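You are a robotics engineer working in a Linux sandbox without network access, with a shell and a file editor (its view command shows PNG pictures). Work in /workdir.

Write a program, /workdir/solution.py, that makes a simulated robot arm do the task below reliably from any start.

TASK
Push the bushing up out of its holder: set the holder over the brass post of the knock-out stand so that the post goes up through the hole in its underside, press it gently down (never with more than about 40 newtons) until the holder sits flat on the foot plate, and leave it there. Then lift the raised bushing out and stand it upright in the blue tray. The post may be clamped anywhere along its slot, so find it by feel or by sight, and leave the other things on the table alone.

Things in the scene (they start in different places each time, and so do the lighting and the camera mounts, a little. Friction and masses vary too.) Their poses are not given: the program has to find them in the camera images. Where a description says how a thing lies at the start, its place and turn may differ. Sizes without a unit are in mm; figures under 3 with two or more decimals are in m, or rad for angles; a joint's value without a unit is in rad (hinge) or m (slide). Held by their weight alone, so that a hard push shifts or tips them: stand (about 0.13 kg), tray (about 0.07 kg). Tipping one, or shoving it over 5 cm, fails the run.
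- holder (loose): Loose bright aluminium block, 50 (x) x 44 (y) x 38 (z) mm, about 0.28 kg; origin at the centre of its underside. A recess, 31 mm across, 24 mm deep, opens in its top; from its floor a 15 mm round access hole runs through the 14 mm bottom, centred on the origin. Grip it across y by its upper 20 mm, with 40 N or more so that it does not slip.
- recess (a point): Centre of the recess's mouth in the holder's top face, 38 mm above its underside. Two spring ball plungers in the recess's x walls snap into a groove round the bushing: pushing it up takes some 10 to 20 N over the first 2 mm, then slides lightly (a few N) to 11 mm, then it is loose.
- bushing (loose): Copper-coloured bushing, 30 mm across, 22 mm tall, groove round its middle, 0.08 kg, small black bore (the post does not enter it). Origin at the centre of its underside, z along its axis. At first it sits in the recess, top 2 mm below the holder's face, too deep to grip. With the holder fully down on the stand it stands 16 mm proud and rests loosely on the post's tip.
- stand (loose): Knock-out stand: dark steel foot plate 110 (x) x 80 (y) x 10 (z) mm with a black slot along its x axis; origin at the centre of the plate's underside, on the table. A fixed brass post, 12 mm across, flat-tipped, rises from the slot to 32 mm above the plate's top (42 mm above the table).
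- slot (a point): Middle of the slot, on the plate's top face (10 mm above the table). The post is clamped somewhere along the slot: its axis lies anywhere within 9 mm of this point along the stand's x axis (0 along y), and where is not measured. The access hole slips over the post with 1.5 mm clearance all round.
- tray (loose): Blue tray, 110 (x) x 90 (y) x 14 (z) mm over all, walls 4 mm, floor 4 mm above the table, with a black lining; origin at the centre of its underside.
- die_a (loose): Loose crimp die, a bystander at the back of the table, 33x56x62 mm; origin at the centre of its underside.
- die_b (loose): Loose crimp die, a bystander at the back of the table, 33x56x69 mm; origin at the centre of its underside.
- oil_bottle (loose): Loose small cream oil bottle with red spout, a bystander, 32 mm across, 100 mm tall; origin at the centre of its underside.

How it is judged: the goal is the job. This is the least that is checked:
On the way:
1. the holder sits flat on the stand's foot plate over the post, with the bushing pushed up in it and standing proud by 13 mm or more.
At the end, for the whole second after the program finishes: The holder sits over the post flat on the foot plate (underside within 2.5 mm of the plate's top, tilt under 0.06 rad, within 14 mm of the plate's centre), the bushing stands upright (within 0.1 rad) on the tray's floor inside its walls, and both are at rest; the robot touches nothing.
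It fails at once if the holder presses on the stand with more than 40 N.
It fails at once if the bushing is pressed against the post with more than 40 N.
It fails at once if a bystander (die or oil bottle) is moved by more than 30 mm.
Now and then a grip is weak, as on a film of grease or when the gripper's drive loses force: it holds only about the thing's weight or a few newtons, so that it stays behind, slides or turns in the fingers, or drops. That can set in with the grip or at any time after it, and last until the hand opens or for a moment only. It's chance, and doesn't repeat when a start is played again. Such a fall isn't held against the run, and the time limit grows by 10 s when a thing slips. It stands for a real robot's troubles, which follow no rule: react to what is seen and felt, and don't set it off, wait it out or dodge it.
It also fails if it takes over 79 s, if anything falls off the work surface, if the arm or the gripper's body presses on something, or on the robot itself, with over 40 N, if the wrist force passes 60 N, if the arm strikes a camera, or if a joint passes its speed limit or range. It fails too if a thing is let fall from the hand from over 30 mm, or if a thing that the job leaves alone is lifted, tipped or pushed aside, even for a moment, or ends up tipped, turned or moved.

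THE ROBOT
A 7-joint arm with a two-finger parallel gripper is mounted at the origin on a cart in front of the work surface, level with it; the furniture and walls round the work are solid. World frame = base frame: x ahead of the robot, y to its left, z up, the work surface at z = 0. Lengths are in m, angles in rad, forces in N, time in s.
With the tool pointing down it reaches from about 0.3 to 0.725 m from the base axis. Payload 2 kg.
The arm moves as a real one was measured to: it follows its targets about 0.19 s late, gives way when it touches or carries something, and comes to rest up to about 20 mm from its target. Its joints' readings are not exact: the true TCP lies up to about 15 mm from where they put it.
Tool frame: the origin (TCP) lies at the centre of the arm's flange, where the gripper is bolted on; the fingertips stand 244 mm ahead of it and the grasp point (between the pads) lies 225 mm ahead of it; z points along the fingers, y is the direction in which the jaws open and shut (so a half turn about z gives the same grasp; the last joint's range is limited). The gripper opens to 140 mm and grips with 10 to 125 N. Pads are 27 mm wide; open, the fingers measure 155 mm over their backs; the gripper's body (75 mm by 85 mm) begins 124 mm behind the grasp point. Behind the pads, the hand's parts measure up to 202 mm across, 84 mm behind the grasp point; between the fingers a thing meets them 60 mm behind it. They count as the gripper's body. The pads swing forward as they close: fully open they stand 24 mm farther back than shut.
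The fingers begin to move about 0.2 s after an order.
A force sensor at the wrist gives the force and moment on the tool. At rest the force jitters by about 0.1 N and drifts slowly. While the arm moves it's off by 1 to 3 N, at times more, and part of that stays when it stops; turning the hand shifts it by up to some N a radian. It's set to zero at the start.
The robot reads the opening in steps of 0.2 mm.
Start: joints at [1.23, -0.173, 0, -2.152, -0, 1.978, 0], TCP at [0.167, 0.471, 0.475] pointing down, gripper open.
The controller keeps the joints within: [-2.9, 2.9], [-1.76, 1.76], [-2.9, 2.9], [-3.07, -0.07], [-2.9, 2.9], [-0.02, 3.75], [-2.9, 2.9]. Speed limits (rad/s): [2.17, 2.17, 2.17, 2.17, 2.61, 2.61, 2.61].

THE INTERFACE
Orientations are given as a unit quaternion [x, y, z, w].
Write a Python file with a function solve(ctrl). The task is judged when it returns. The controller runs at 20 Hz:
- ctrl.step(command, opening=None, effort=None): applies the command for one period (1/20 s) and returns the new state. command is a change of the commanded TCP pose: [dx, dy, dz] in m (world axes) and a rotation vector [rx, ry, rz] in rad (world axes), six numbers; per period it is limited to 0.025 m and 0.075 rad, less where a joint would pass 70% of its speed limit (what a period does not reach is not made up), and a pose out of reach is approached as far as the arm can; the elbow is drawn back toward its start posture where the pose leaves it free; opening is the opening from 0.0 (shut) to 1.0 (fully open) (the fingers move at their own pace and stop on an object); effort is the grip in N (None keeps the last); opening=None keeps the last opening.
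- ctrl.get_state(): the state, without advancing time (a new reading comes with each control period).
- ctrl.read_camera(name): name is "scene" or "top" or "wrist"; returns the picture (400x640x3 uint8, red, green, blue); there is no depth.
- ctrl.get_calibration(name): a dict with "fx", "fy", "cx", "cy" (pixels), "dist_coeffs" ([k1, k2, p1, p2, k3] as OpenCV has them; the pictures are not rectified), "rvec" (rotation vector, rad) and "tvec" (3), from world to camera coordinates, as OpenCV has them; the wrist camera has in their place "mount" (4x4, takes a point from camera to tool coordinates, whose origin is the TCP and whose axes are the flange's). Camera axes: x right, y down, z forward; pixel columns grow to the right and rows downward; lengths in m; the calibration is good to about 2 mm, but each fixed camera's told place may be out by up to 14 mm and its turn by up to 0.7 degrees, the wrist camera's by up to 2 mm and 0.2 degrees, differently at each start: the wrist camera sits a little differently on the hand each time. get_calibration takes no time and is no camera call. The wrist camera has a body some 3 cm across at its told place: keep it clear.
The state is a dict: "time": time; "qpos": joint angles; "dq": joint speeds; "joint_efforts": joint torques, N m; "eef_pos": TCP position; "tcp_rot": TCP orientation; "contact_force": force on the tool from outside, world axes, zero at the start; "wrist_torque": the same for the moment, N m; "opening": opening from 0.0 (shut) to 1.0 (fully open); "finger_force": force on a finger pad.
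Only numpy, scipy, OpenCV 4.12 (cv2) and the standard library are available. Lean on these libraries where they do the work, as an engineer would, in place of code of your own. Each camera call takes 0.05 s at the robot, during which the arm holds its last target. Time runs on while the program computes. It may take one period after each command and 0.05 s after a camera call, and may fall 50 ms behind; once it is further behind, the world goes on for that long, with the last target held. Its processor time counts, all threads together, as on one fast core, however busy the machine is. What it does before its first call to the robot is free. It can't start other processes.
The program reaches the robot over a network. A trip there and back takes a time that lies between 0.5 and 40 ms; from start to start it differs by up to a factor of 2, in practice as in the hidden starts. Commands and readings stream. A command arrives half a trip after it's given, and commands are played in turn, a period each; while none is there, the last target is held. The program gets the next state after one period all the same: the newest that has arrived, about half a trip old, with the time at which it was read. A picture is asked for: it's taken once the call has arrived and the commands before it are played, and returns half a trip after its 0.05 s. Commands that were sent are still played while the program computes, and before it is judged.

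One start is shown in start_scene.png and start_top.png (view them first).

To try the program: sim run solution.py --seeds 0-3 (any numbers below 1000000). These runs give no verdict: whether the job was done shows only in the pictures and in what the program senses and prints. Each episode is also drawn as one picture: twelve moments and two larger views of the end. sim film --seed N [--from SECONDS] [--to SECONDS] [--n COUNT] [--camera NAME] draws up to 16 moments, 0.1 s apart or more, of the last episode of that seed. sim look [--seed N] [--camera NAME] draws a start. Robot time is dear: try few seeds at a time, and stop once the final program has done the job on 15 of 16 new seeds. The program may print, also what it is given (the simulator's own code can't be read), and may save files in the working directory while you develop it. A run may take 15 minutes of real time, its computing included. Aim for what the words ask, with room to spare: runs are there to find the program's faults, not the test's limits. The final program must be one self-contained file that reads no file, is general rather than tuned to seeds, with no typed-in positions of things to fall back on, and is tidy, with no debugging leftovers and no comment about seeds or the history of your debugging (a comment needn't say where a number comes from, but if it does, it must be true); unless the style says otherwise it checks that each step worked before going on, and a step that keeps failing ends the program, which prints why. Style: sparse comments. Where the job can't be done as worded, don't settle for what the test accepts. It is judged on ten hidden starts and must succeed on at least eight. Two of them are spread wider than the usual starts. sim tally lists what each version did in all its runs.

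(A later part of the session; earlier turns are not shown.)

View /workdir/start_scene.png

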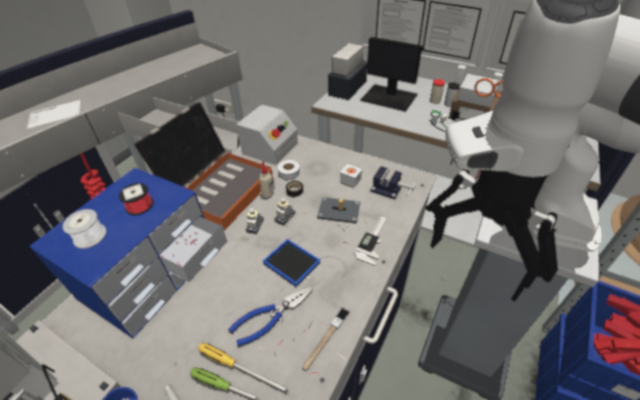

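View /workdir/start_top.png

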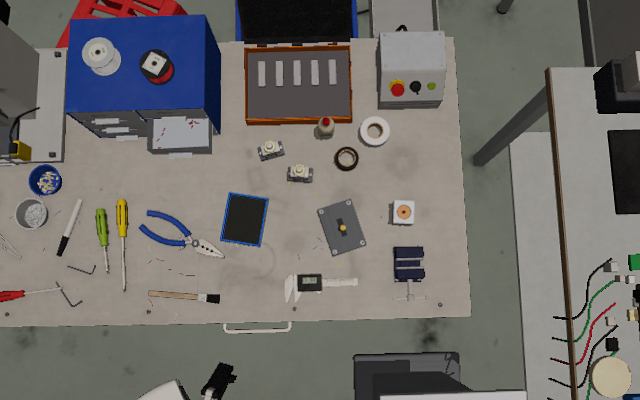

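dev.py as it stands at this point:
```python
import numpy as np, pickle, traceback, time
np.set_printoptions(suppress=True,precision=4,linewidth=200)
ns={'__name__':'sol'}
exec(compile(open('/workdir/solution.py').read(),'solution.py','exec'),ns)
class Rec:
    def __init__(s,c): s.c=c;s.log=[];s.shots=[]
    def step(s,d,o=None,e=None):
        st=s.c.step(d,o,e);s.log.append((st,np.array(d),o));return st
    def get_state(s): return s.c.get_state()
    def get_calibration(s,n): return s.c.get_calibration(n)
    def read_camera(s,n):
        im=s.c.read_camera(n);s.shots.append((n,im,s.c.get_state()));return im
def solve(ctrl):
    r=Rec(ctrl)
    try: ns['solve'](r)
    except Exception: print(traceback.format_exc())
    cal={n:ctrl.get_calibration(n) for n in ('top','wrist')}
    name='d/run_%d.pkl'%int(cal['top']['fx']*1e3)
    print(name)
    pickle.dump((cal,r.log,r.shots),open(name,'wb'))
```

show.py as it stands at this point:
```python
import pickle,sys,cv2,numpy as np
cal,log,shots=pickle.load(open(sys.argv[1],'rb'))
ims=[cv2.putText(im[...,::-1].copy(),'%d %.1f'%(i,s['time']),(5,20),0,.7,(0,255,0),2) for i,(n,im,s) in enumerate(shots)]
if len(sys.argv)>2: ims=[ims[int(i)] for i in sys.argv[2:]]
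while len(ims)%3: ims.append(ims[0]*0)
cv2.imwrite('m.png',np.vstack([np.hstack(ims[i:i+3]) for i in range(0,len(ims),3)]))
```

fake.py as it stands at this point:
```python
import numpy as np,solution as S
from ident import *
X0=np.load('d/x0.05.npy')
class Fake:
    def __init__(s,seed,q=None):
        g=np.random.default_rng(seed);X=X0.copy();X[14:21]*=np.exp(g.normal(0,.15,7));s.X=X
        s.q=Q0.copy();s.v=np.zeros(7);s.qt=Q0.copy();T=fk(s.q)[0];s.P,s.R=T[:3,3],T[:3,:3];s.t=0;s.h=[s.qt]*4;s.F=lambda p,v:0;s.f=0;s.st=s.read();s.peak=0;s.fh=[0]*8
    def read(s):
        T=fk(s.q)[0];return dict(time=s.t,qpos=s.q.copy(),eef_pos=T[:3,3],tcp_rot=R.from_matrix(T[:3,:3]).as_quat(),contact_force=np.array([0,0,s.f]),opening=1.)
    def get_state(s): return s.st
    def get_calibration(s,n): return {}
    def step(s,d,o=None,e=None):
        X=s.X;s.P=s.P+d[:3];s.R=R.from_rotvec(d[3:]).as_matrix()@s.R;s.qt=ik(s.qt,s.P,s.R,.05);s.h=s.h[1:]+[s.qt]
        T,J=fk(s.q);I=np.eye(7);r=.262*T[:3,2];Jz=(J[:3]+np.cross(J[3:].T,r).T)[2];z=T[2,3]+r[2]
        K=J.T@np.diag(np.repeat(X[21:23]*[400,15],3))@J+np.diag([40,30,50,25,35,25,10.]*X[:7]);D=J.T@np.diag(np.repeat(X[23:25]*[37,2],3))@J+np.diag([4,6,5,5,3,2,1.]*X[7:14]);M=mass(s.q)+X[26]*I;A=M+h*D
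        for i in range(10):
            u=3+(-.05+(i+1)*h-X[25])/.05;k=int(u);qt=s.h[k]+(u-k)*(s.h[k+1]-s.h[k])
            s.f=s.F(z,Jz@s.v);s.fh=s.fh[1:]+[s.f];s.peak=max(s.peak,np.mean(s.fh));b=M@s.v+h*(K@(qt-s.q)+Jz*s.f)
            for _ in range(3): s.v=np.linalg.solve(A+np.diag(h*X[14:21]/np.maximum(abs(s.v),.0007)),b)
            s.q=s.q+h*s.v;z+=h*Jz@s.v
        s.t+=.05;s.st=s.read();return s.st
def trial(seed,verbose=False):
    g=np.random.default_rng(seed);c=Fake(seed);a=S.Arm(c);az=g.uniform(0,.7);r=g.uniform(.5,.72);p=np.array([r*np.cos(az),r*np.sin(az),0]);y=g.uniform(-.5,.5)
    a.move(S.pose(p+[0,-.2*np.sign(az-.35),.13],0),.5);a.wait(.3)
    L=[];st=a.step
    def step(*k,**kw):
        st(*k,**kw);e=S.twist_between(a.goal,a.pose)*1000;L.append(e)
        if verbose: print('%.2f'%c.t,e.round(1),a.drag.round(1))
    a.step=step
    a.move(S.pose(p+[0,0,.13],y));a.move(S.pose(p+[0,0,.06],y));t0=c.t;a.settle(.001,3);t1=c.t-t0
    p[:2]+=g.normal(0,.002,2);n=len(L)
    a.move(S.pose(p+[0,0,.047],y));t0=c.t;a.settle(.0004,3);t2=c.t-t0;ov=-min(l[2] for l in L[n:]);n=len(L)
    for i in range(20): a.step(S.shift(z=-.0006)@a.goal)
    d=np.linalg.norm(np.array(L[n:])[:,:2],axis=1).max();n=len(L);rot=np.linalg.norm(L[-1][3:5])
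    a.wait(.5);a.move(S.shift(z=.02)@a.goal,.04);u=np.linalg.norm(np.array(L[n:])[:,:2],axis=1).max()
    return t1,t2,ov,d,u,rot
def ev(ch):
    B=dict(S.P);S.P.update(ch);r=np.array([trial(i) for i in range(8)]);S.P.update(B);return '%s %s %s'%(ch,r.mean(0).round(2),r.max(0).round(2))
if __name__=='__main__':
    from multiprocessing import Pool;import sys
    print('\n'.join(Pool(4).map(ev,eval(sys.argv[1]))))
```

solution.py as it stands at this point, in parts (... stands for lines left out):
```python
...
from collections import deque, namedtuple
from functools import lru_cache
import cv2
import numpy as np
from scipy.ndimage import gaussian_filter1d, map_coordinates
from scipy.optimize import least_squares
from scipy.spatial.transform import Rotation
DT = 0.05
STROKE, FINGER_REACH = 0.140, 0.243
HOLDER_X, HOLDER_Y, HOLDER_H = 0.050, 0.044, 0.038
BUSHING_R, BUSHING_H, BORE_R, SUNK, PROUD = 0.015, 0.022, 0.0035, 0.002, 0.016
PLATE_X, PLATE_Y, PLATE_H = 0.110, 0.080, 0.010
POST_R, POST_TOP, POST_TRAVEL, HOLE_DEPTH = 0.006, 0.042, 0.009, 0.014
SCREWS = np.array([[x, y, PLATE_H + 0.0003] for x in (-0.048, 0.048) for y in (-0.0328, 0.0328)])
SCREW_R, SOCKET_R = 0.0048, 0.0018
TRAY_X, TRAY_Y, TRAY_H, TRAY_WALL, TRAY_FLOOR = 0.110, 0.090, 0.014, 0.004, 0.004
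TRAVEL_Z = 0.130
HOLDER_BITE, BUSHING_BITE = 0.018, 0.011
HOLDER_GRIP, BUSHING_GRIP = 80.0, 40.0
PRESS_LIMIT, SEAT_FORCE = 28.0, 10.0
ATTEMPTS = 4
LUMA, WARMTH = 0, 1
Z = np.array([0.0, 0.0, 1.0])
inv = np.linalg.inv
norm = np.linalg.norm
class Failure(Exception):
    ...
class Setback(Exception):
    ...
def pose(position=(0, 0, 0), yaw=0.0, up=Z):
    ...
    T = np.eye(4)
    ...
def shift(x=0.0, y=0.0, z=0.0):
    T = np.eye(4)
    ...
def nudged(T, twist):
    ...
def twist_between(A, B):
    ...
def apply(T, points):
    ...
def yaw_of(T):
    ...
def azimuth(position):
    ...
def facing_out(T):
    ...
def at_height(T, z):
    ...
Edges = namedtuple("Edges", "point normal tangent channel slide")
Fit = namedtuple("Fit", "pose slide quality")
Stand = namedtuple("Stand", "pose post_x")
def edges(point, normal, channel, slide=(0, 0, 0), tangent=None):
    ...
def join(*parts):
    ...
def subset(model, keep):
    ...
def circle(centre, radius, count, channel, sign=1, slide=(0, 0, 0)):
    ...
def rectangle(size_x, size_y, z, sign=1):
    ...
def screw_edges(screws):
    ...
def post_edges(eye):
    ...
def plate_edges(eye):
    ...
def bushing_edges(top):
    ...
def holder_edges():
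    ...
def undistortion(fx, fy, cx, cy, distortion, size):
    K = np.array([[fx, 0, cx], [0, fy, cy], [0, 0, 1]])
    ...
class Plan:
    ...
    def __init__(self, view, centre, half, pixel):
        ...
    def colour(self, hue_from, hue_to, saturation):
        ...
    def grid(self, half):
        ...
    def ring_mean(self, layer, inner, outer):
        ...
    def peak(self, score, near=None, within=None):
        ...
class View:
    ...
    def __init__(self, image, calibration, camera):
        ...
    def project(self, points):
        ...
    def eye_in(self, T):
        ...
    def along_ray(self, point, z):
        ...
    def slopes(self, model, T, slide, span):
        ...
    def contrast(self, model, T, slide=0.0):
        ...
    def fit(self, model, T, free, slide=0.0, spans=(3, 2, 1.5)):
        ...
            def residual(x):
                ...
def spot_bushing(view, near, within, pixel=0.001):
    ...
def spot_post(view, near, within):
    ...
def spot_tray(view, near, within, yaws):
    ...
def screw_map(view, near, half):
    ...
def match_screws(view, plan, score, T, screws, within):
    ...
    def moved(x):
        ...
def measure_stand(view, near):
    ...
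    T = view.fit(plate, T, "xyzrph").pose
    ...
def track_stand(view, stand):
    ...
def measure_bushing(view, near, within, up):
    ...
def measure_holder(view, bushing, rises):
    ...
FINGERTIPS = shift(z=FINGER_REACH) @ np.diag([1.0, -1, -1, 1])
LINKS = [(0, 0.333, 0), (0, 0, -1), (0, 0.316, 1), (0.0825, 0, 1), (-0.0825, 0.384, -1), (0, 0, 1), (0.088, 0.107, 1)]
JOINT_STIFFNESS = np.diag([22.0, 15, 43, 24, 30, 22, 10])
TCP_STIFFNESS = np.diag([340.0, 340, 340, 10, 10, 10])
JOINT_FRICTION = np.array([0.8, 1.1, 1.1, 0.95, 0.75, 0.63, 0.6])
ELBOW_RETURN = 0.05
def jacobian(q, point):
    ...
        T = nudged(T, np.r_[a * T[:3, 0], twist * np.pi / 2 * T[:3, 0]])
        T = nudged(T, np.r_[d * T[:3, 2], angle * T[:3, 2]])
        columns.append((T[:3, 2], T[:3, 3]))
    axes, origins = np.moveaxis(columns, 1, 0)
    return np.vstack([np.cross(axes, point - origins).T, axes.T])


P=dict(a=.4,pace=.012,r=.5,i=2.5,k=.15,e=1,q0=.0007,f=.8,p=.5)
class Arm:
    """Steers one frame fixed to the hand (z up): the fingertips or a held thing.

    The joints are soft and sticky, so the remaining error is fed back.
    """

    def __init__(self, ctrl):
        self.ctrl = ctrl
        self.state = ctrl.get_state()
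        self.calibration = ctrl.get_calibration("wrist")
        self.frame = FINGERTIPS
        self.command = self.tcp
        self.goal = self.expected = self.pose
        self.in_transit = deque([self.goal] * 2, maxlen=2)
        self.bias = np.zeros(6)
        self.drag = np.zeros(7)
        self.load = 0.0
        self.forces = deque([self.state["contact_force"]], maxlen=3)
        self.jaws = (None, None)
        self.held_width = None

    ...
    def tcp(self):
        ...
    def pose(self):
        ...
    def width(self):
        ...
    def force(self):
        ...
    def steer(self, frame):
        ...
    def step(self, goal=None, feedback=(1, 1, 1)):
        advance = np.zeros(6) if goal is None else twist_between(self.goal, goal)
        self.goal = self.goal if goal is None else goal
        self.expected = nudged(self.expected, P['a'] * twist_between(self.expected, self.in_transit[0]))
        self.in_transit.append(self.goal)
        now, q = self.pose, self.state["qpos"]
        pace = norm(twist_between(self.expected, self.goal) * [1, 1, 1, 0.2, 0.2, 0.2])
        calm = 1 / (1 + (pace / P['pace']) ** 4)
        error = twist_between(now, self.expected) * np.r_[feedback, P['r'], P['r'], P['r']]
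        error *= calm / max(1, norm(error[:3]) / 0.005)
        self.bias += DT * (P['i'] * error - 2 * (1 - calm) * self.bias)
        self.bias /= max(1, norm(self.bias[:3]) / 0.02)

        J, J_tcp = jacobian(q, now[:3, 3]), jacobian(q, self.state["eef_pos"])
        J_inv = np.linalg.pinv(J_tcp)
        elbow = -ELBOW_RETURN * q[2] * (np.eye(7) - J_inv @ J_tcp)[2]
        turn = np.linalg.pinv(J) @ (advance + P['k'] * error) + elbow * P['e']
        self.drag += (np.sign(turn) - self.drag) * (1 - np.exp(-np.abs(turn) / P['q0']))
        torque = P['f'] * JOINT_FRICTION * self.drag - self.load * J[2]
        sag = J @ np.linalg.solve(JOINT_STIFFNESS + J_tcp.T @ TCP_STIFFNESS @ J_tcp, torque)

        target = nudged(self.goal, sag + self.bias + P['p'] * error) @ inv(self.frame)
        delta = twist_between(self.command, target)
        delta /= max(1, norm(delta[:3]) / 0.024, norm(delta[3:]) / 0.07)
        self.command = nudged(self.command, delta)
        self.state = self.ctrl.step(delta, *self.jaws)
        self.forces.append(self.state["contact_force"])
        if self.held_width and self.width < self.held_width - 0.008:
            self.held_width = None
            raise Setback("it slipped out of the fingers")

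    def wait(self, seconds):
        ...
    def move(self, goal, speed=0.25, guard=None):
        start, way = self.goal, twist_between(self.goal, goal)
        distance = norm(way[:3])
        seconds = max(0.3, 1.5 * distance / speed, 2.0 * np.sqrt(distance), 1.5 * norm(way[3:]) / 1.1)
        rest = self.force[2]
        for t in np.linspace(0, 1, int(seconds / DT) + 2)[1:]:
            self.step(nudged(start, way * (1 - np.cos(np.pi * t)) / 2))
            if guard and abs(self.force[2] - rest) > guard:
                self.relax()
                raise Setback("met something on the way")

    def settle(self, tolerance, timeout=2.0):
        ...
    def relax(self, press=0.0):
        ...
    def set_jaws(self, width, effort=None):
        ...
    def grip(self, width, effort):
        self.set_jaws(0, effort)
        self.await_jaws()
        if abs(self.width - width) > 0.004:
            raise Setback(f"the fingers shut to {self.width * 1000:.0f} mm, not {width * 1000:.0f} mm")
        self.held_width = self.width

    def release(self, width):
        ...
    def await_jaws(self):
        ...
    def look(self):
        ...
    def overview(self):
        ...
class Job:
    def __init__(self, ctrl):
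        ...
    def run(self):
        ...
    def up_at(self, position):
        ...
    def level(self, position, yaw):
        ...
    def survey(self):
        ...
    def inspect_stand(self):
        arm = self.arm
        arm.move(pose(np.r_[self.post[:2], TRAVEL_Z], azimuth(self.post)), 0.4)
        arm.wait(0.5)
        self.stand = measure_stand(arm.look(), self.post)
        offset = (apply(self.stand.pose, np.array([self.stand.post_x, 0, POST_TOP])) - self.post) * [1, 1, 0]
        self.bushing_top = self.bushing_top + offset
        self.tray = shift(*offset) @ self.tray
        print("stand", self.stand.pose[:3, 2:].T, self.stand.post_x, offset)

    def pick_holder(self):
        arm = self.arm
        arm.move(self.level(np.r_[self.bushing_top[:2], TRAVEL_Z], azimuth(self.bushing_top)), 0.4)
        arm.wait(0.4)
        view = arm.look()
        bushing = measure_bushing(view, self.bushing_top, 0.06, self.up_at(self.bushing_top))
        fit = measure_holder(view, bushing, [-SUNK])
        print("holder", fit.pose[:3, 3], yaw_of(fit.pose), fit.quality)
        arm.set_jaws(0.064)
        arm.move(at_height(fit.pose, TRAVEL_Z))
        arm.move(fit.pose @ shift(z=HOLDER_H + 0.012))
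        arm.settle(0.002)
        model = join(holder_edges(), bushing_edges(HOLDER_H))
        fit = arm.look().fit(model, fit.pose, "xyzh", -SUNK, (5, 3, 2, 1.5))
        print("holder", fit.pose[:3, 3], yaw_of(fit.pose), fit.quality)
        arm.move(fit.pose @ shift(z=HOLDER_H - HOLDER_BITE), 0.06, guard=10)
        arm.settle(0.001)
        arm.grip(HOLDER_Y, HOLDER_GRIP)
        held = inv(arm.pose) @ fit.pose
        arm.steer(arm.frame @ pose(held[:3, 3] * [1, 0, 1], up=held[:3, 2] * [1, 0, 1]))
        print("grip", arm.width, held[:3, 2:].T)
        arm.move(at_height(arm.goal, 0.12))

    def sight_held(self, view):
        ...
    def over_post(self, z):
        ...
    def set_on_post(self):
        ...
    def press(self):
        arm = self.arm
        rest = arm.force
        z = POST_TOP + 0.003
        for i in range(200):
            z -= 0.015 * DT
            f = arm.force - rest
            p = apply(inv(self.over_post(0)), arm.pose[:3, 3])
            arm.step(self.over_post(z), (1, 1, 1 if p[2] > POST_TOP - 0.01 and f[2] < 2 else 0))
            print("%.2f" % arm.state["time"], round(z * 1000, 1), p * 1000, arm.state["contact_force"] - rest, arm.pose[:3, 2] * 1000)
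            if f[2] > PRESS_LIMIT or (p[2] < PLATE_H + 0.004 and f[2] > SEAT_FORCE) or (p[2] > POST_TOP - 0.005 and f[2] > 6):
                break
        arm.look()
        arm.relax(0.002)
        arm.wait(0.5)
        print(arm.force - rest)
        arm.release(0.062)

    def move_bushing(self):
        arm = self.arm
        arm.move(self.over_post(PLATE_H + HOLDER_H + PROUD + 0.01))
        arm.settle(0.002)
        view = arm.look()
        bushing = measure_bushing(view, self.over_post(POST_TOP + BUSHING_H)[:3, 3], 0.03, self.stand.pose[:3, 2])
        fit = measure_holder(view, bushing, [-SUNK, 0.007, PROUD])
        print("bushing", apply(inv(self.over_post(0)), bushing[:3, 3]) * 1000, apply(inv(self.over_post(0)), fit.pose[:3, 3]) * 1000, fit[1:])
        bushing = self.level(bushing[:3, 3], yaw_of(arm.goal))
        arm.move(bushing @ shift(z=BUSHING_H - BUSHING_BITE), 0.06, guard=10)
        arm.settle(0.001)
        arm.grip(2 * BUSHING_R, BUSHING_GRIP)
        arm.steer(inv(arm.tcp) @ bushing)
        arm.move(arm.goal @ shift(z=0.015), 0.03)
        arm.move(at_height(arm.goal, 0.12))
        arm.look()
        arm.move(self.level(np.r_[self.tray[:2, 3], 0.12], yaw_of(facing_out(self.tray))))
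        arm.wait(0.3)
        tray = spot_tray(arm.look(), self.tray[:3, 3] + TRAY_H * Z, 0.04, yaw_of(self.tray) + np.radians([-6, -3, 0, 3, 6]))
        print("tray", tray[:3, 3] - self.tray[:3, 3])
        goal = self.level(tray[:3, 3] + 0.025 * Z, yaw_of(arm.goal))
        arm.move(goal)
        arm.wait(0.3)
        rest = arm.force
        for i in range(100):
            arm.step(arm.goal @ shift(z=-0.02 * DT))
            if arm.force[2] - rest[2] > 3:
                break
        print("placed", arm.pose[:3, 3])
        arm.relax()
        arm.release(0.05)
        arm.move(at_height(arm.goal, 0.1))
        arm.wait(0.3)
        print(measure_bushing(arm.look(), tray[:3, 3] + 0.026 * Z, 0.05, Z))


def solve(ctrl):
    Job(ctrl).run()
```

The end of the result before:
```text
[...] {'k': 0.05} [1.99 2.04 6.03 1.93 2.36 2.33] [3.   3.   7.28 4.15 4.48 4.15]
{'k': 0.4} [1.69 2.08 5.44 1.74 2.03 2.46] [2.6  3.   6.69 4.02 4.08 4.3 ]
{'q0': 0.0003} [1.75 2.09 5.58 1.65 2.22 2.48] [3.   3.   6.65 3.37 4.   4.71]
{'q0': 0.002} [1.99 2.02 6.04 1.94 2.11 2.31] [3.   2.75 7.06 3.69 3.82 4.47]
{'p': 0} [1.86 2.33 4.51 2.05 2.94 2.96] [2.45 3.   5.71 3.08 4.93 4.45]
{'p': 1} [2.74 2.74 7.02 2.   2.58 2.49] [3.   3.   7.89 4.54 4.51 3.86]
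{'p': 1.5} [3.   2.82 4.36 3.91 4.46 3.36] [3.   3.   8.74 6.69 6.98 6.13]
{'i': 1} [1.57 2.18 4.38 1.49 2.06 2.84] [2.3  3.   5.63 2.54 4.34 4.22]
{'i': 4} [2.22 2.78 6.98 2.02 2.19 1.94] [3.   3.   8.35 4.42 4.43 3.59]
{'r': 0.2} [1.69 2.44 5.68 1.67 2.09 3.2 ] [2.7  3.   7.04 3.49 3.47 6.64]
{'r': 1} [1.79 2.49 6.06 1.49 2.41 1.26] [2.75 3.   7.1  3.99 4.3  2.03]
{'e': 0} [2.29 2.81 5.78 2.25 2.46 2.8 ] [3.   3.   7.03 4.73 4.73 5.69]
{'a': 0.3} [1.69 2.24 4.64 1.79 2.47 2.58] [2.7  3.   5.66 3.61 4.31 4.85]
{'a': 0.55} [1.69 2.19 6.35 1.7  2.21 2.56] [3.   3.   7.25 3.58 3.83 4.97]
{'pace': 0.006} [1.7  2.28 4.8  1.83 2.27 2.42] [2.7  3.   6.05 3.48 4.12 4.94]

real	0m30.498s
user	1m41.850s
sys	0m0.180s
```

```bash
cd /workdir; OMP_NUM_THREADS=1 python3 -c "
from fake import *
np.set_printoptions(suppress=True,precision=1,linewidth=200)
print(trial(1,True))" | awk 'NR%2==0' | tail -90
```

```text
2.40 [ 2.4 -1.2 -0.  -5.2 -2.2  5.9] [-1.  -1.   1.   0.3 -1.  -1.   1. ]
2.50 [ 2.5 -7.6  1.3  1.9 -2.9 21.1] [-0.4 -1.   1.   0.9 -1.  -0.6  1. ]
2.60 [  2.2 -20.2   1.5   4.8  -2.7  42.1] [ 1.   0.7  1.   1.  -1.  -0.9  1. ]
2.70 [  1.5 -33.4   1.    2.   -1.5  63.2] [ 1.  1.  1.  1. -1. -1.  1.]
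2.80 [  0.7 -41.9   0.9   2.   -1.6  79.6] [ 1.  1.  1.  1. -1. -1.  1.]
2.90 [ -0.3 -46.3   1.8   6.   -2.3  89.2] [ 1.  1.  1.  1. -1. -1.  1.]
3.00 [ -1.9 -47.3   3.2   9.8  -1.6  92.9] [ 1.  1.  1.  1. -1. -1.  1.]
3.10 [ -3.6 -44.7   4.2  12.3  -0.5  90.8] [ 1.  1.  1.  1. -1. -1.  1.]
3.20 [ -5.  -38.8   4.4  13.3   0.7  82.7] [ 1.  1.  1.  1. -1. -1.  1.]
3.30 [ -6.  -30.    4.   12.8   1.6  69.1] [ 1.  1.  1.  1. -1. -1.  1.]
3.40 [ -6.5 -19.1   3.   11.2   2.   50.7] [ 1.  1.  1.  1. -1. -1.  1.]
3.50 [-6.2 -6.8  1.8  8.8  1.8 28.9] [-1.  1.  1.  1. -1. -1.  1.]
3.60 [-4.8  2.8  6.1  7.8  1.1 10.1] [-1.  1.  1. -1. -1.  1.  1.]
3.70 [-2.5  5.  18.9  7.2 -0.2  0.2] [-1.  1.  1. -1. -1.  1.  1.]
3.80 [-2.3  3.1 32.9  4.6  2.8 -3. ] [-1.  1.  1. -1. -1.  1.  1.]
3.90 [-0.5  0.9 39.8  2.8  0.5 -6.2] [-1.  1.  1. -1. -1.  1.  1.]
4.00 [ 1.3 -0.3 33.   1.5 -3.2 -8.2] [-1.  1.  1. -1. -1.  1.  1.]
4.10 [ 1.9 -0.6 14.3 -0.  -3.7 -8.6] [-1.  1.  1. -1. -1.  1.  1.]
4.20 [ 1.2 -0.7 -2.1 -2.8 -0.7 -7.2] [-1.  -0.1  1.  -1.  -1.   1.   1. ]
4.30 [ -0.2  -0.7 -10.6  -5.2   3.7  -4.8] [-1.  -1.   1.  -1.  -1.  -0.8  1. ]
4.40 [ -0.7   0.1 -10.3  -4.2   4.   -2.9] [-1.  -1.   1.   0.1 -1.  -1.   1. ]
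4.50 [ 0.6  1.1 -5.6 -0.9 -0.7 -1.8] [-1.  -1.   1.   0.5 -1.  -1.   1. ]
4.60 [ 0.9  1.3 -0.1  1.2 -3.  -0.6] [-1.  -1.   1.  -0.4 -1.  -1.   1. ]
4.70 [ 0.7  1.   4.2  2.2 -3.3  0.2] [-1.  -1.   1.  -0.9 -1.   0.2  1. ]
4.80 [ 1.   0.5  5.6  2.8 -3.9  0.5] [-1.   0.5  1.  -1.  -1.   1.   1. ]
4.90 [-0.1 -0.6  4.3  1.5 -1.2  1.1] [-1.   0.9  1.  -1.  -1.   1.   1. ]
5.00 [-1.9 -1.5  2.  -0.5  2.9  1.6] [-1.   1.   1.   0.2 -1.   1.   1. ]
5.10 [-3.  -1.5  0.1 -2.1  5.6  1.4] [-1.  1.  1.  1. -1.  1.  1.]
5.20 [-3.  -0.9 -0.9 -2.6  5.9  1.5] [-1.   1.   1.   1.  -1.   0.1  1. ]
5.30 [-1.9  0.2 -0.6 -2.1  4.1  1.6] [-1.   1.   1.   1.  -1.  -0.5  1. ]
5.40 [-0.5  0.9  0.4 -1.   1.6  1.7] [-1.   1.   1.   1.  -1.  -0.1  1. ]
5.50 [ 0.4  1.   1.1 -0.1  0.2  1.4] [-1.   0.2  1.  -0.4 -1.   0.7  1. ]
5.60 [0.6 0.3 1.  0.  0.3 0.9] [-1.  -0.5  1.  -0.9 -1.   1.   1. ]
5.70 [ 0.9 -0.5  1.6  0.2  0.9  0.1] [-1.  -0.1  1.  -1.  -1.   1.   1. ]
5.80 [ 1.5 -1.9  6.5  0.1  2.4 -0.3] [-1.  1.  1. -1. -1.  1.  1.]
5.90 [ 1.8 -2.5 10.4  0.   2.9 -0.2] [-1.  1.  1. -1. -1.  1.  1.]
6.00 [ 1.3 -1.5  7.2  0.4  1.1 -0.4] [-1.  1.  1. -1. -1.  1.  1.]
6.10 [ 0.4  0.   1.3  0.5 -0.1 -0.5] [-1.  1.  1. -1. -1.  1.  1.]
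6.20 [-0.5  0.9 -3.9 -0.3  0.5 -0.4] [-1.  -0.2  1.  -0.7 -1.  -0.1  1. ]
6.30 [-1.2  1.  -5.9 -1.4  2.1 -0.1] [-1.  -0.9  1.   0.5 -1.  -1.   1. ]
6.40 [-0.7  0.8 -5.2 -0.8  1.1 -0.6] [-1.  -1.   1.   0.9 -1.  -1.   1. ]
6.50 [ 1.1  0.9 -3.1  1.1 -2.4 -1.4] [-1. -1.  1.  1. -1. -1.  1.]
6.60 [ 2.7  1.  -0.6  2.6 -5.4 -1.8] [-1.  -1.   1.  -0.8 -1.  -1.   1. ]
6.70 [ 2.8  0.7  0.8  3.  -5.4 -1.8] [-1.  -1.   1.  -1.  -1.  -0.5  1. ]
6.80 [ 2.3  0.5  1.   2.9 -4.5 -1.5] [-1.  -1.   1.  -1.  -1.   0.4  1. ]
6.90 [ 1.3  0.2  0.1  2.1 -2.6 -0.8] [-1.  -1.   1.  -1.  -1.   0.8  1. ]
7.00 [ 0.2 -0.1 -0.9  0.9 -0.6  0.1] [-1.  -1.   1.  -1.  -1.   0.5  1. ]
7.10 [-0.3 -0.2 -1.3  0.3  0.3  0.8] [-1.  -1.   1.  -0.2 -1.  -0.5  1. ]
7.20 [-0.3 -0.  -0.   0.4  0.2  1. ] [-1.   0.7  1.  -0.1 -1.   0.8  1. ]
7.30 [-0.4  0.1  1.2  0.1  0.1  1.1] [-1.   1.   1.  -0.1 -1.   1.   1. ]
7.40 [-0.4  0.   2.3 -0.5 -0.1  1.1] [-1.   1.   1.  -0.3 -1.   1.   1. ]
7.50 [-0.4 -0.1  3.4 -0.8 -0.1  0.9] [-1.   1.   1.  -0.6 -1.   1.   1. ]
7.60 [-0.4 -0.2  4.4 -0.8  0.3  0.6] [-1.   1.   1.  -0.8 -1.   1.   1. ]
7.70 [-1.  -0.5  4.5 -1.1  2.1  0.3] [-1.   1.   1.  -0.9 -1.   1.   1. ]
7.80 [-1.8 -0.8  3.6 -1.6  4.   0.1] [-1.   1.   1.  -0.2 -1.   1.   1. ]
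7.90 [-1.7 -0.8  2.5 -1.5  3.8  0.2] [-1.   1.   1.   0.8 -1.   1.   1. ]
8.00 [-1.2 -0.5  1.4 -1.4  2.9  0.6] [-1.   1.   1.   0.9 -1.   1.   1. ]
8.10 [-0.9 -0.2  0.9 -1.4  2.4  1. ] [-1.  1.  1.  1. -1.  1.  1.]
8.20 [-0.9 -0.1 -0.2 -1.5  2.3  1.1] [-1.   1.   1.   1.  -1.   0.6  1. ]
8.30 [-1.  -0.  -0.6 -1.5  2.6  0.9] [-1.   1.   1.   1.  -1.   0.2  1. ]
8.40 [-0.8 -0.  -0.5 -1.2  2.4  0.6] [-1.   1.   1.   1.  -1.   0.1  1. ]
8.50 [-0.3  0.  -0.2 -0.7  1.7  0.4] [-1.   0.9  1.   1.  -1.   0.2  1. ]
8.60 [-0.   0.1  0.1 -0.3  1.2  0.3] [-1.   0.6  1.   0.7 -1.   0.5  1. ]
8.70 [ 0.1  0.  -0.6 -0.2  1.2  0.3] [-1.  -0.7  1.   0.5 -1.  -0.6  1. ]
8.80 [ 0.1 -0.  -2.8 -0.   1.2  0.2] [-1.  -1.   1.   0.8 -1.  -1.   1. ]
8.90 [ 0.1  0.  -6.   0.3  1.2  0.1] [-1. -1.  1.  1. -1. -1.  1.]
9.00 [ 1.   0.5 -8.9  1.3 -0.5  0.2] [-1. -1.  1.  1. -1. -1.  1.]
9.10 [  2.6   1.3 -10.    2.9  -4.2   0.3] [-1. -1.  1.  1. -1. -1.  1.]
9.20 [ 3.1  1.6 -8.6  3.3 -5.1  0.5] [-1.  -1.   1.  -0.1 -1.  -1.   1. ]
9.30 [ 2.3  1.2 -5.1  3.  -3.9  0.4] [-1.  -1.   1.  -0.9 -1.  -1.   1. ]
9.40 [ 1.4  0.7 -0.2  2.8 -2.9 -0.1] [-1. -1.  1. -1. -1. -1.  1.]
```

```bash
cd /workdir; python3 - <<'E'
s=open('solution.py').read()
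s=s.replace("""        turn = np.linalg.pinv(J) @ (advance + P['k'] * error) + elbow * P['e']
""","""        stuck = np.exp(-np.abs(self.state["dq"]) / P['s'])
        turn = np.linalg.pinv(J) @ advance + elbow + P['k'] * stuck * (np.linalg.pinv(J) @ error)
""")
s=s.replace("sag + self.bias + P['p'] * error)","sag + self.bias + P['p'] * error + P['d'] * calm * (lag * P['a'] / DT - J @ self.state['dq']))")
s=s.replace("""        self.expected = nudged(self.expected, P['a'] * twist_between(self.expected, self.in_transit[0]))
""","""        lag = twist_between(self.expected, self.in_transit[0])
        self.expected = nudged(self.expected, P['a'] * lag)
""")
s=s.replace("P=dict(a=.4,pace=.012,r=.5,i=2.5,k=.15,e=1,q0=.0007,f=.8,p=.5)","P=dict(a=.4,pace=.008,r=.5,i=1.5,k=.15,q0=.0007,f=.8,p=.2,s=.01,d=.05,T=4.0)")
s=s.replace("max(0.3, 1.5 * distance / speed, 2.0 * np.sqrt(distance), 1.5 * norm(way[3:]) / 1.1)","max(0.5, 1.9 * distance / speed, P['T'] * min(distance, 0.1) ** 0.33 * 0.7, 1.9 * norm(way[3:]) / 1.2)")
s=s.replace("way * (1 - np.cos(np.pi * t)) / 2","way * t ** 3 * (10 - 15 * t + 6 * t * t)")
open('solution.py','w').write(s)
s=open('fake.py').read()
s=s.replace("qpos=s.q.copy(),","qpos=s.q.copy(),dq=s.v+np.random.normal(0,.002,7),")
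s=s.replace("g=np.random.default_rng(seed);c=Fake","np.random.seed(seed);g=np.random.default_rng(seed);c=Fake")
open('fake.py','w').write(s)
E
cat > opt.py <<'E'
from fake import *
from multiprocessing import Pool
keys=[k for k in S.P if k!='T']
def cost(v):
    S.P.update(dict(zip(keys,np.exp(v))));r=np.array([trial(i) for i in range(10)])
    return np.sqrt((r**2).mean(0))@[.5,.7,.4,3,.3,.05],r.mean(0).round(2),r.max(0).round(2)
m=np.log([S.P[k] for k in keys]);sg=np.array([.15 if k in 'af' else .6 for k in keys]);g=np.random.default_rng(0)
with Pool(4) as p:
  for it in range(10):
    V=np.vstack([m,m+sg*g.normal(size=(31,len(m)))]);o=p.map(cost,V);c=np.array([x[0] for x in o]);e=V[np.argsort(c)[:8]]
    print(o[0],dict(zip(keys,np.exp(m).round(4).tolist())),flush=True)
    sg=.6*sg+.4*np.sqrt(((e-m)**2).mean(0));m=e.mean(0)
E
time OMP_NUM_THREADS=1 python3 opt.py
```

```text
(np.float64(6.093791777508467), array([0.89, 1.68, 1.65, 0.86, 2.07, 1.59]), array([1.55, 3.  , 2.98, 1.52, 4.44, 3.08])) {'a': 0.4, 'pace': 0.008, 'r': 0.5, 'i': 1.5, 'k': 0.15, 'q0': 0.0007, 'f': 0.8, 'p': 0.2, 's': 0.01, 'd': 0.05}
(np.float64(5.465532204456616), array([0.63, 1.81, 0.95, 0.71, 2.3 , 1.57]), array([1.25, 3.  , 1.91, 1.55, 4.43, 3.62])) {'a': 0.3779, 'pace': 0.0065, 'r': 0.3955, 'i': 1.343, 'k': 0.1383, 'q0': 0.0007, 'f': 0.7508, 'p': 0.1648, 's': 0.0104, 'd': 0.1046}
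(np.float64(4.6651282391856785), array([0.55, 1.34, 0.75, 0.59, 2.4 , 1.45]), array([1.3 , 3.  , 1.81, 1.39, 4.5 , 2.04])) {'a': 0.3506, 'pace': 0.0064, 'r': 0.4076, 'i': 1.163, 'k': 0.2512, 'q0': 0.0006, 'f': 0.7054, 'p': 0.1597, 's': 0.0091, 'd': 0.1238}
(np.float64(5.1081671326821345), array([0.8 , 1.82, 0.38, 0.66, 2.35, 1.22]), array([1.55, 3.  , 0.95, 1.35, 4.43, 2.14])) {'a': 0.3267, 'pace': 0.0058, 'r': 0.4115, 'i': 1.2198, 'k': 0.3441, 'q0': 0.0006, 'f': 0.7451, 'p': 0.1858, 's': 0.0104, 'd': 0.1163}
(np.float64(4.480930696784842), array([0.81, 1.7 , 0.28, 0.52, 2.64, 0.92]), array([1.45, 3.  , 0.87, 0.93, 4.76, 1.62])) {'a': 0.3345, 'pace': 0.0052, 'r': 0.5216, 'i': 1.2162, 'k': 0.3123, 'q0': 0.0004, 'f': 0.7006, 'p': 0.188, 's': 0.0093, 'd': 0.1142}
(np.float64(4.425483912605119), array([0.65, 1.55, 0.45, 0.56, 2.54, 0.86]), array([1.25, 3.  , 0.83, 1.01, 4.72, 1.39])) {'a': 0.3612, 'pace': 0.0043, 'r': 0.5989, 'i': 1.3551, 'k': 0.5145, 'q0': 0.0003, 'f': 0.7197, 'p': 0.1913, 's': 0.0101, 'd': 0.114}
(np.float64(4.555644588464777), array([0.74, 1.63, 0.45, 0.58, 2.39, 0.81]), array([1.4 , 2.6 , 1.1 , 0.98, 4.64, 1.53])) {'a': 0.3489, 'pace': 0.0044, 'r': 0.5796, 'i': 1.271, 'k': 0.6915, 'q0': 0.0003, 'f': 0.7422, 'p': 0.2394, 's': 0.0128, 'd': 0.0961}
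(np.float64(4.10317866280618), array([0.64, 1.52, 0.47, 0.5 , 2.36, 1.1 ]), array([1.3 , 2.7 , 1.12, 0.74, 4.51, 1.78])) {'a': 0.3348, 'pace': 0.0038, 'r': 0.581, 'i': 1.2259, 'k': 0.621, 'q0': 0.0003, 'f': 0.7386, 'p': 0.2758, 's': 0.0146, 'd': 0.1079}
(np.float64(4.293218367253966), array([0.62, 1.52, 0.44, 0.55, 2.42, 1.01]), array([1.2 , 2.55, 1.07, 0.98, 4.59, 1.6 ])) {'a': 0.33, 'pace': 0.004, 'r': 0.6009, 'i': 1.2854, 'k': 0.5786, 'q0': 0.0004, 'f': 0.7313, 'p': 0.357, 's': 0.0147, 'd': 0.1}
(np.float64(4.035905122412806), array([0.55, 1.46, 0.41, 0.49, 2.37, 1.  ]), array([1.15, 2.5 , 1.1 , 0.95, 4.6 , 1.43])) {'a': 0.302, 'pace': 0.0046, 'r': 0.6362, 'i': 1.2096, 'k': 0.7142, 'q0': 0.0003, 'f': 0.7243, 'p': 0.545, 's': 0.0149, 'd': 0.1}

real	9m55.386s
user	38m5.873s
sys	0m0.358s
```

```bash
cd /workdir; python3 - <<'E'
s=open('solution.py').read()
s=s.replace("P=dict(a=.4,pace=.008,r=.5,i=1.5,k=.15,q0=.0007,f=.8,p=.2,s=.01,d=.05,T=4.0)","P=dict(a=.33,pace=.0045,r=.6,i=1.25,k=.6,q0=.0003,f=.72,p=.35,s=.015,d=.1,T=4.0)")
s=s.replace("if abs(self.width - width) > 0.004:","if not width - 0.008 < self.width < width + 0.003:")
s=s.replace("""        arm.move(at_height(arm.goal, 0.12))

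    def sight""","""        arm.load = -3.5
        arm.move(at_height(arm.goal, 0.12))

    def sight""")
s=s.replace("        self.held_width = None\n        self.set_jaws(width)","        self.held_width, self.load = None, 0.0\n        self.set_jaws(width)")
a=s.index("        rest = arm.force\n        z = POST_TOP");b=s.index("        arm.look()\n        arm.relax")
s=s[:a]+'''        rest = arm.force
        z = POST_TOP + 0.003
        push = 0
        for i in range(200):
            f = arm.state["contact_force"] - rest
            p = apply(inv(self.over_post(0)), arm.pose[:3, 3])
            z -= 0.012 * DT
            if z < p[2] - 0.005:
                z = p[2] - 0.005
                push += 10 * DT
            push = min(push, max(f[2], 0) + 5)
            z = min(z, p[2])
            arm.load = push - 3.5
            arm.step(self.over_post(z), (1, 1, 1 if p[2] > POST_TOP - 0.01 and f[2] < 2 else 0))
            print("%.2f" % arm.state["time"], round(z * 1000, 1), round(push, 1), (p * 1000).round(1), f.round(1), (arm.pose[:3, 2] * 1000).round(1))
            if f[2] > PRESS_LIMIT or (p[2] < PLATE_H + 0.004 and f[2] > SEAT_FORCE) or (p[2] > POST_TOP - 0.005 and f[2] > 6):
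                break
        arm.load = 0
'''+s[b:]
open('solution.py','w').write(s)
E
sim run dev.py --seeds 1; python3 show.py d/run_612007.pkl
```

View /workdir/m.png

```text
seed 1: ran (26.87 s, 0.63 s of it while the program computed)
  peaks (forces smoothed over 0.04 s; joint_speed as a share of its limit): {'wrist_N': 9.25, 'joint_speed': 0.35}
  printed:
    [0.522 0.224 0.038] [0.548 0.442 0.042] [0.642 0.066 0.   ]
    stand [[-0.0212  0.0071  0.9998]
     [ 0.5844  0.4305  0.006 ]] -0.006829458451622654 [ 0.0293 -0.0141  0.    ]
    holder [0.5439 0.2014 0.0103] 0.16796933126005362 0.85
    holder [0.5442 0.2028 0.0079] 0.17175933668080445 0.7013888888888888
    grip 0.04012800000000001 [[ 0.0017  0.0019  1.    ]
     [-0.0013 -0.0011 -0.0193]]
    held [  1.3051  -0.1577  -2.5455  -0.       0.     -10.3431] 0.5 [  2.7546   0.1081  -2.5622  -4.5129 -46.5773 -10.5963] 0.5208333333333334
    stand [ 0.2098  0.3091 -1.6914  0.      0.      0.9944]
    held [-0.1505 -0.0202  0.2949 -0.     -0.      4.1424] 0.5 [  5.3632   0.115   -4.8248 -16.2025 -94.3265 -14.875 ] 0.4791666666666667
    stand [-0.3199  0.4271  0.1244 -0.     -0.      0.8823]
    18.54 44.4 0 [-0.2 -0.2 44.6] [-0.1 -0.1 -0. ] [-21.7   7.9 999.7]
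    18.59 43.8 0 [-0.2 -0.2 44.5] [-0.1  0.  -0. ] [-21.8   7.9 999.7]
    18.64 43.2 0 [-0.2 -0.2 44.5] [-0.1 -0.2 -0.1] [-21.9   7.8 999.7]
    18.69 42.6 0 [-0.1 -0.2 44.6] [-0.  -0.2  0.1] [-22.    7.7 999.7]
    18.74 42.0 0 [-0.  -0.2 44.6] [ 0.3 -0.3 -0. ] [-22.    7.7 999.7]
    18.79 41.4 0 [-0.1 -0.2 44.6] [-0.1 -0.1  0.2] [-22.    7.7 999.7]
    18.84 40.8 0 [-0.  -0.1 44.3] [-0.1 -0.3  0.1] [-22.1   7.6 999.7]
    18.89 40.2 0 [ 0.1 -0.1 43.8] [-0.1 -0.   0.2] [-22.1   7.6 999.7]
    18.94 39.6 0 [ 0.2 -0.1 43.1] [-0.2 -0.5  0.2] [-21.8   7.7 999.7]
    18.99 39.0 0 [ 0.1 -0.  42.3] [ 0.  -0.6  0. ] [-21.6   7.8 999.7]
    19.04 38.4 0 [ 0.1  0.  41.6] [ 0.2 -0.4 -0.1] [-21.5   7.9 999.7]
    19.09 37.8 0 [ 0.2  0.  40.9] [-0.  -0.6 -0.2] [-21.4   8.  999.7]
    19.14 37.2 0 [ 0.2  0.  40.3] [ 0.  -0.7 -0.1] [-21.4   8.  999.7]
    19.19 36.6 0 [ 0.1  0.1 39.8] [ 0.  -0.6  0.1] [-21.4   7.9 999.7]
    19.24 36.0 0 [ 0.1  0.1 39.2] [-0.  -0.4  0.1] [-21.4   7.9 999.7]
    19.29 35.4 0 [ 0.1  0.1 38.6] [ 0.2 -0.3  0.2] [-21.3   7.7 999.7]
    19.34 34.8 0 [ 0.1  0.1 38. ] [ 0.4 -0.3 -0.3] [-21.1   7.4 999.7]
    19.39 34.2 0 [ 0.1  0.3 37.4] [ 0.1 -0.2 -0.2] [-20.9   7.  999.8]
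    19.44 33.6 0 [ 0.1  0.4 36.7] [ 0.5 -0.4 -0.3] [-20.7   6.8 999.8]
    19.49 33.0 0 [ 0.1  0.4 36.1] [ 0.2 -0.3 -0.2] [-20.7   6.8 999.8]
    19.54 32.4 0 [ 0.1  0.2 35.4] [ 0.2 -0.5  0.1] [-20.6   6.9 999.8]
    19.59 31.8 0 [ 0.1  0.  34.7] [-0.1 -0.7 -0.1] [-20.5   6.8 999.8]
    19.64 31.2 0 [ 0.1 -0.1 34.1] [-0.  -0.5 -0.2] [-20.6   6.7 999.8]
    19.69 30.6 0 [ 0.1 -0.  33.5] [-0.3 -0.4  0.1] [-20.7   6.6 999.8]
    19.74 30.0 0 [ 0.1  0.  32.9] [-0.4 -0.4  0.3] [-20.7   6.6 999.8]
    19.79 29.4 0 [ 0.1  0.  32.3] [-0.4 -0.4  0. ] [-20.9   6.9 999.8]
    19.84 28.8 0 [ 0.1 -0.1 31.6] [-0.1 -0.4 -0.2] [-21.5   7.8 999.7]
    19.89 28.2 0 [ 0.1 -0.4 31. ] [-0.4 -0.5  0.5] [-22.4   8.8 999.7]
    19.94 27.6 0 [ 0.2 -0.6 30.6] [-0.3 -0.1  0.5] [-23.3   9.5 999.7]
    19.99 27.0 0 [ 0.3 -0.7 30.4] [-0.2 -0.3  0.9] [-23.7   9.8 999.7]
    20.04 26.4 0 [ 0.4 -0.6 30.2] [-0.2 -0.7  1.1] [-24.1   9.3 999.7]
    20.09 25.8 0 [ 0.5 -0.4 30.1] [-0.5 -0.4  1.6] [-24.    8.6 999.7]
    20.14 25.2 0 [ 0.5 -0.2 29.9] [-0.  -0.7  1.5] [-23.5   7.2 999.7]
    20.19 24.8 0.5 [ 0.6  0.2 29.8] [-0.2 -0.7  2.1] [-22.4   5.1 999.7]
    20.24 24.7 1.0 [ 0.5  1.  29.7] [-0.  -0.7  2.4] [-21.6   3.7 999.8]
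    20.29 24.6 1.5 [ 0.5  1.5 29.6] [ 0.  -0.9  2.5] [-21.4   3.  999.8]
    20.34 24.5 2.0 [ 0.5  1.7 29.5] [-0.  -0.7  2.9] [-21.2   3.1 999.8]
    20.39 24.4 2.5 [ 0.4  1.7 29.4] [ 0.5 -0.1  3. ] [-21.    3.3 999.8]
    20.44 24.3 3.0 [ 0.3  1.5 29.3] [0.5 0.5 3.3] [-20.9   3.7 999.8]
    20.49 24.1 3.5 [ 0.2  1.3 29.1] [0.3 0.8 3.5] [-20.8   4.1 999.8]
    20.54 24.0 4.0 [ 0.1  0.9 29. ] [0.1 0.6 4.3] [-20.7   4.6 999.8]
    20.59 23.8 4.5 [ 0.   0.4 28.8] [0.2 0.6 5. ] [-20.7   5.1 999.8]
    20.64 23.6 5.0 [-0.1 -0.  28.6] [0.3 0.3 5.4] [-20.5   5.5 999.8]
    20.69 23.4 5.5 [-0.1 -0.4 28.4] [0.2 0.4 5.5] [-20.    6.1 999.8]
    20.74 22.9 6.0 [-0.3 -0.5 27.9] [-0.  -0.1  4.6] [-18.4   7.8 999.8]
    20.79 22.3 6.0 [-1.  -0.7 26.3] [0.3 0.5 3.8] [-15.9  10.5 999.8]
    20.84 21.7 6.0 [-2.1 -0.9 23.7] [0.9 0.6 3.8] [-13.4  13.3 999.8]
    20.89 20.6 6.0 [-3.3 -1.  20.6] [-0.7 -0.5  1. ] [-12.8  14.4 999.8]
    20.94 17.2 5.1 [-3.5 -0.9 17.2] [-0.3 -0.9  0.1] [-13.6  14.  999.8]
    20.99 14.1 5.1 [-2.9 -0.7 14.1] [-0.   0.1  0.1] [-15.6  12.4 999.8]
    21.04 13.5 5.1 [-1.7 -0.4 14. ] [0.7 0.4 1.6] [-17.2  11.3 999.8]
    21.09 12.9 5.1 [-0.9 -0.2 14.1] [0.2 0.  1.9] [-16.9  11.5 999.8]
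    21.14 12.3 5.1 [-1.1 -0.3 13.2] [-3.3 -2.4 15.3] [-17.6  10.9 999.8]
    [-0.6931 -1.222   8.2928]
    bushing [ 1.8809 -0.7971 42.7806] [-0.2415 -0.3496 18.1129] (np.float64(0.01388799103514362), np.float64(0.9625))
    Traceback (most recent call last):
      File "/workdir/dev.py", line 15, in solve
        try: ns['solve'](r)
             ~~~~~~~~~~~^^^
      File "solution.py", line 685, in solve
        Job(ctrl).run()
        ~~~~~~~~~~~~~^^
      File "solution.py", line 546, in run
        self.move_bushing()
        ~~~~~~~~~~~~~~~~~^^
      File "solution.py", line 659, in move_bushing
        arm.grip(2 * BUSHING_R, BUSHING_GRIP)
        ~~~~~~~~^^^^^^^^^^^^^^^^^^^^^^^^^^^^^
      File "solution.py", line 507, in grip
        raise Setback(f"the fingers shut to {self.width * 1000:.0f} mm, not {width * 1000:.0f} mm")
    sol.Setback: the fingers shut to 41 mm, not 30 mm
    
    d/run_612007.pkl
seed 1 drawn, picture: /workdir/pics/film_28_1.png
1 run
```

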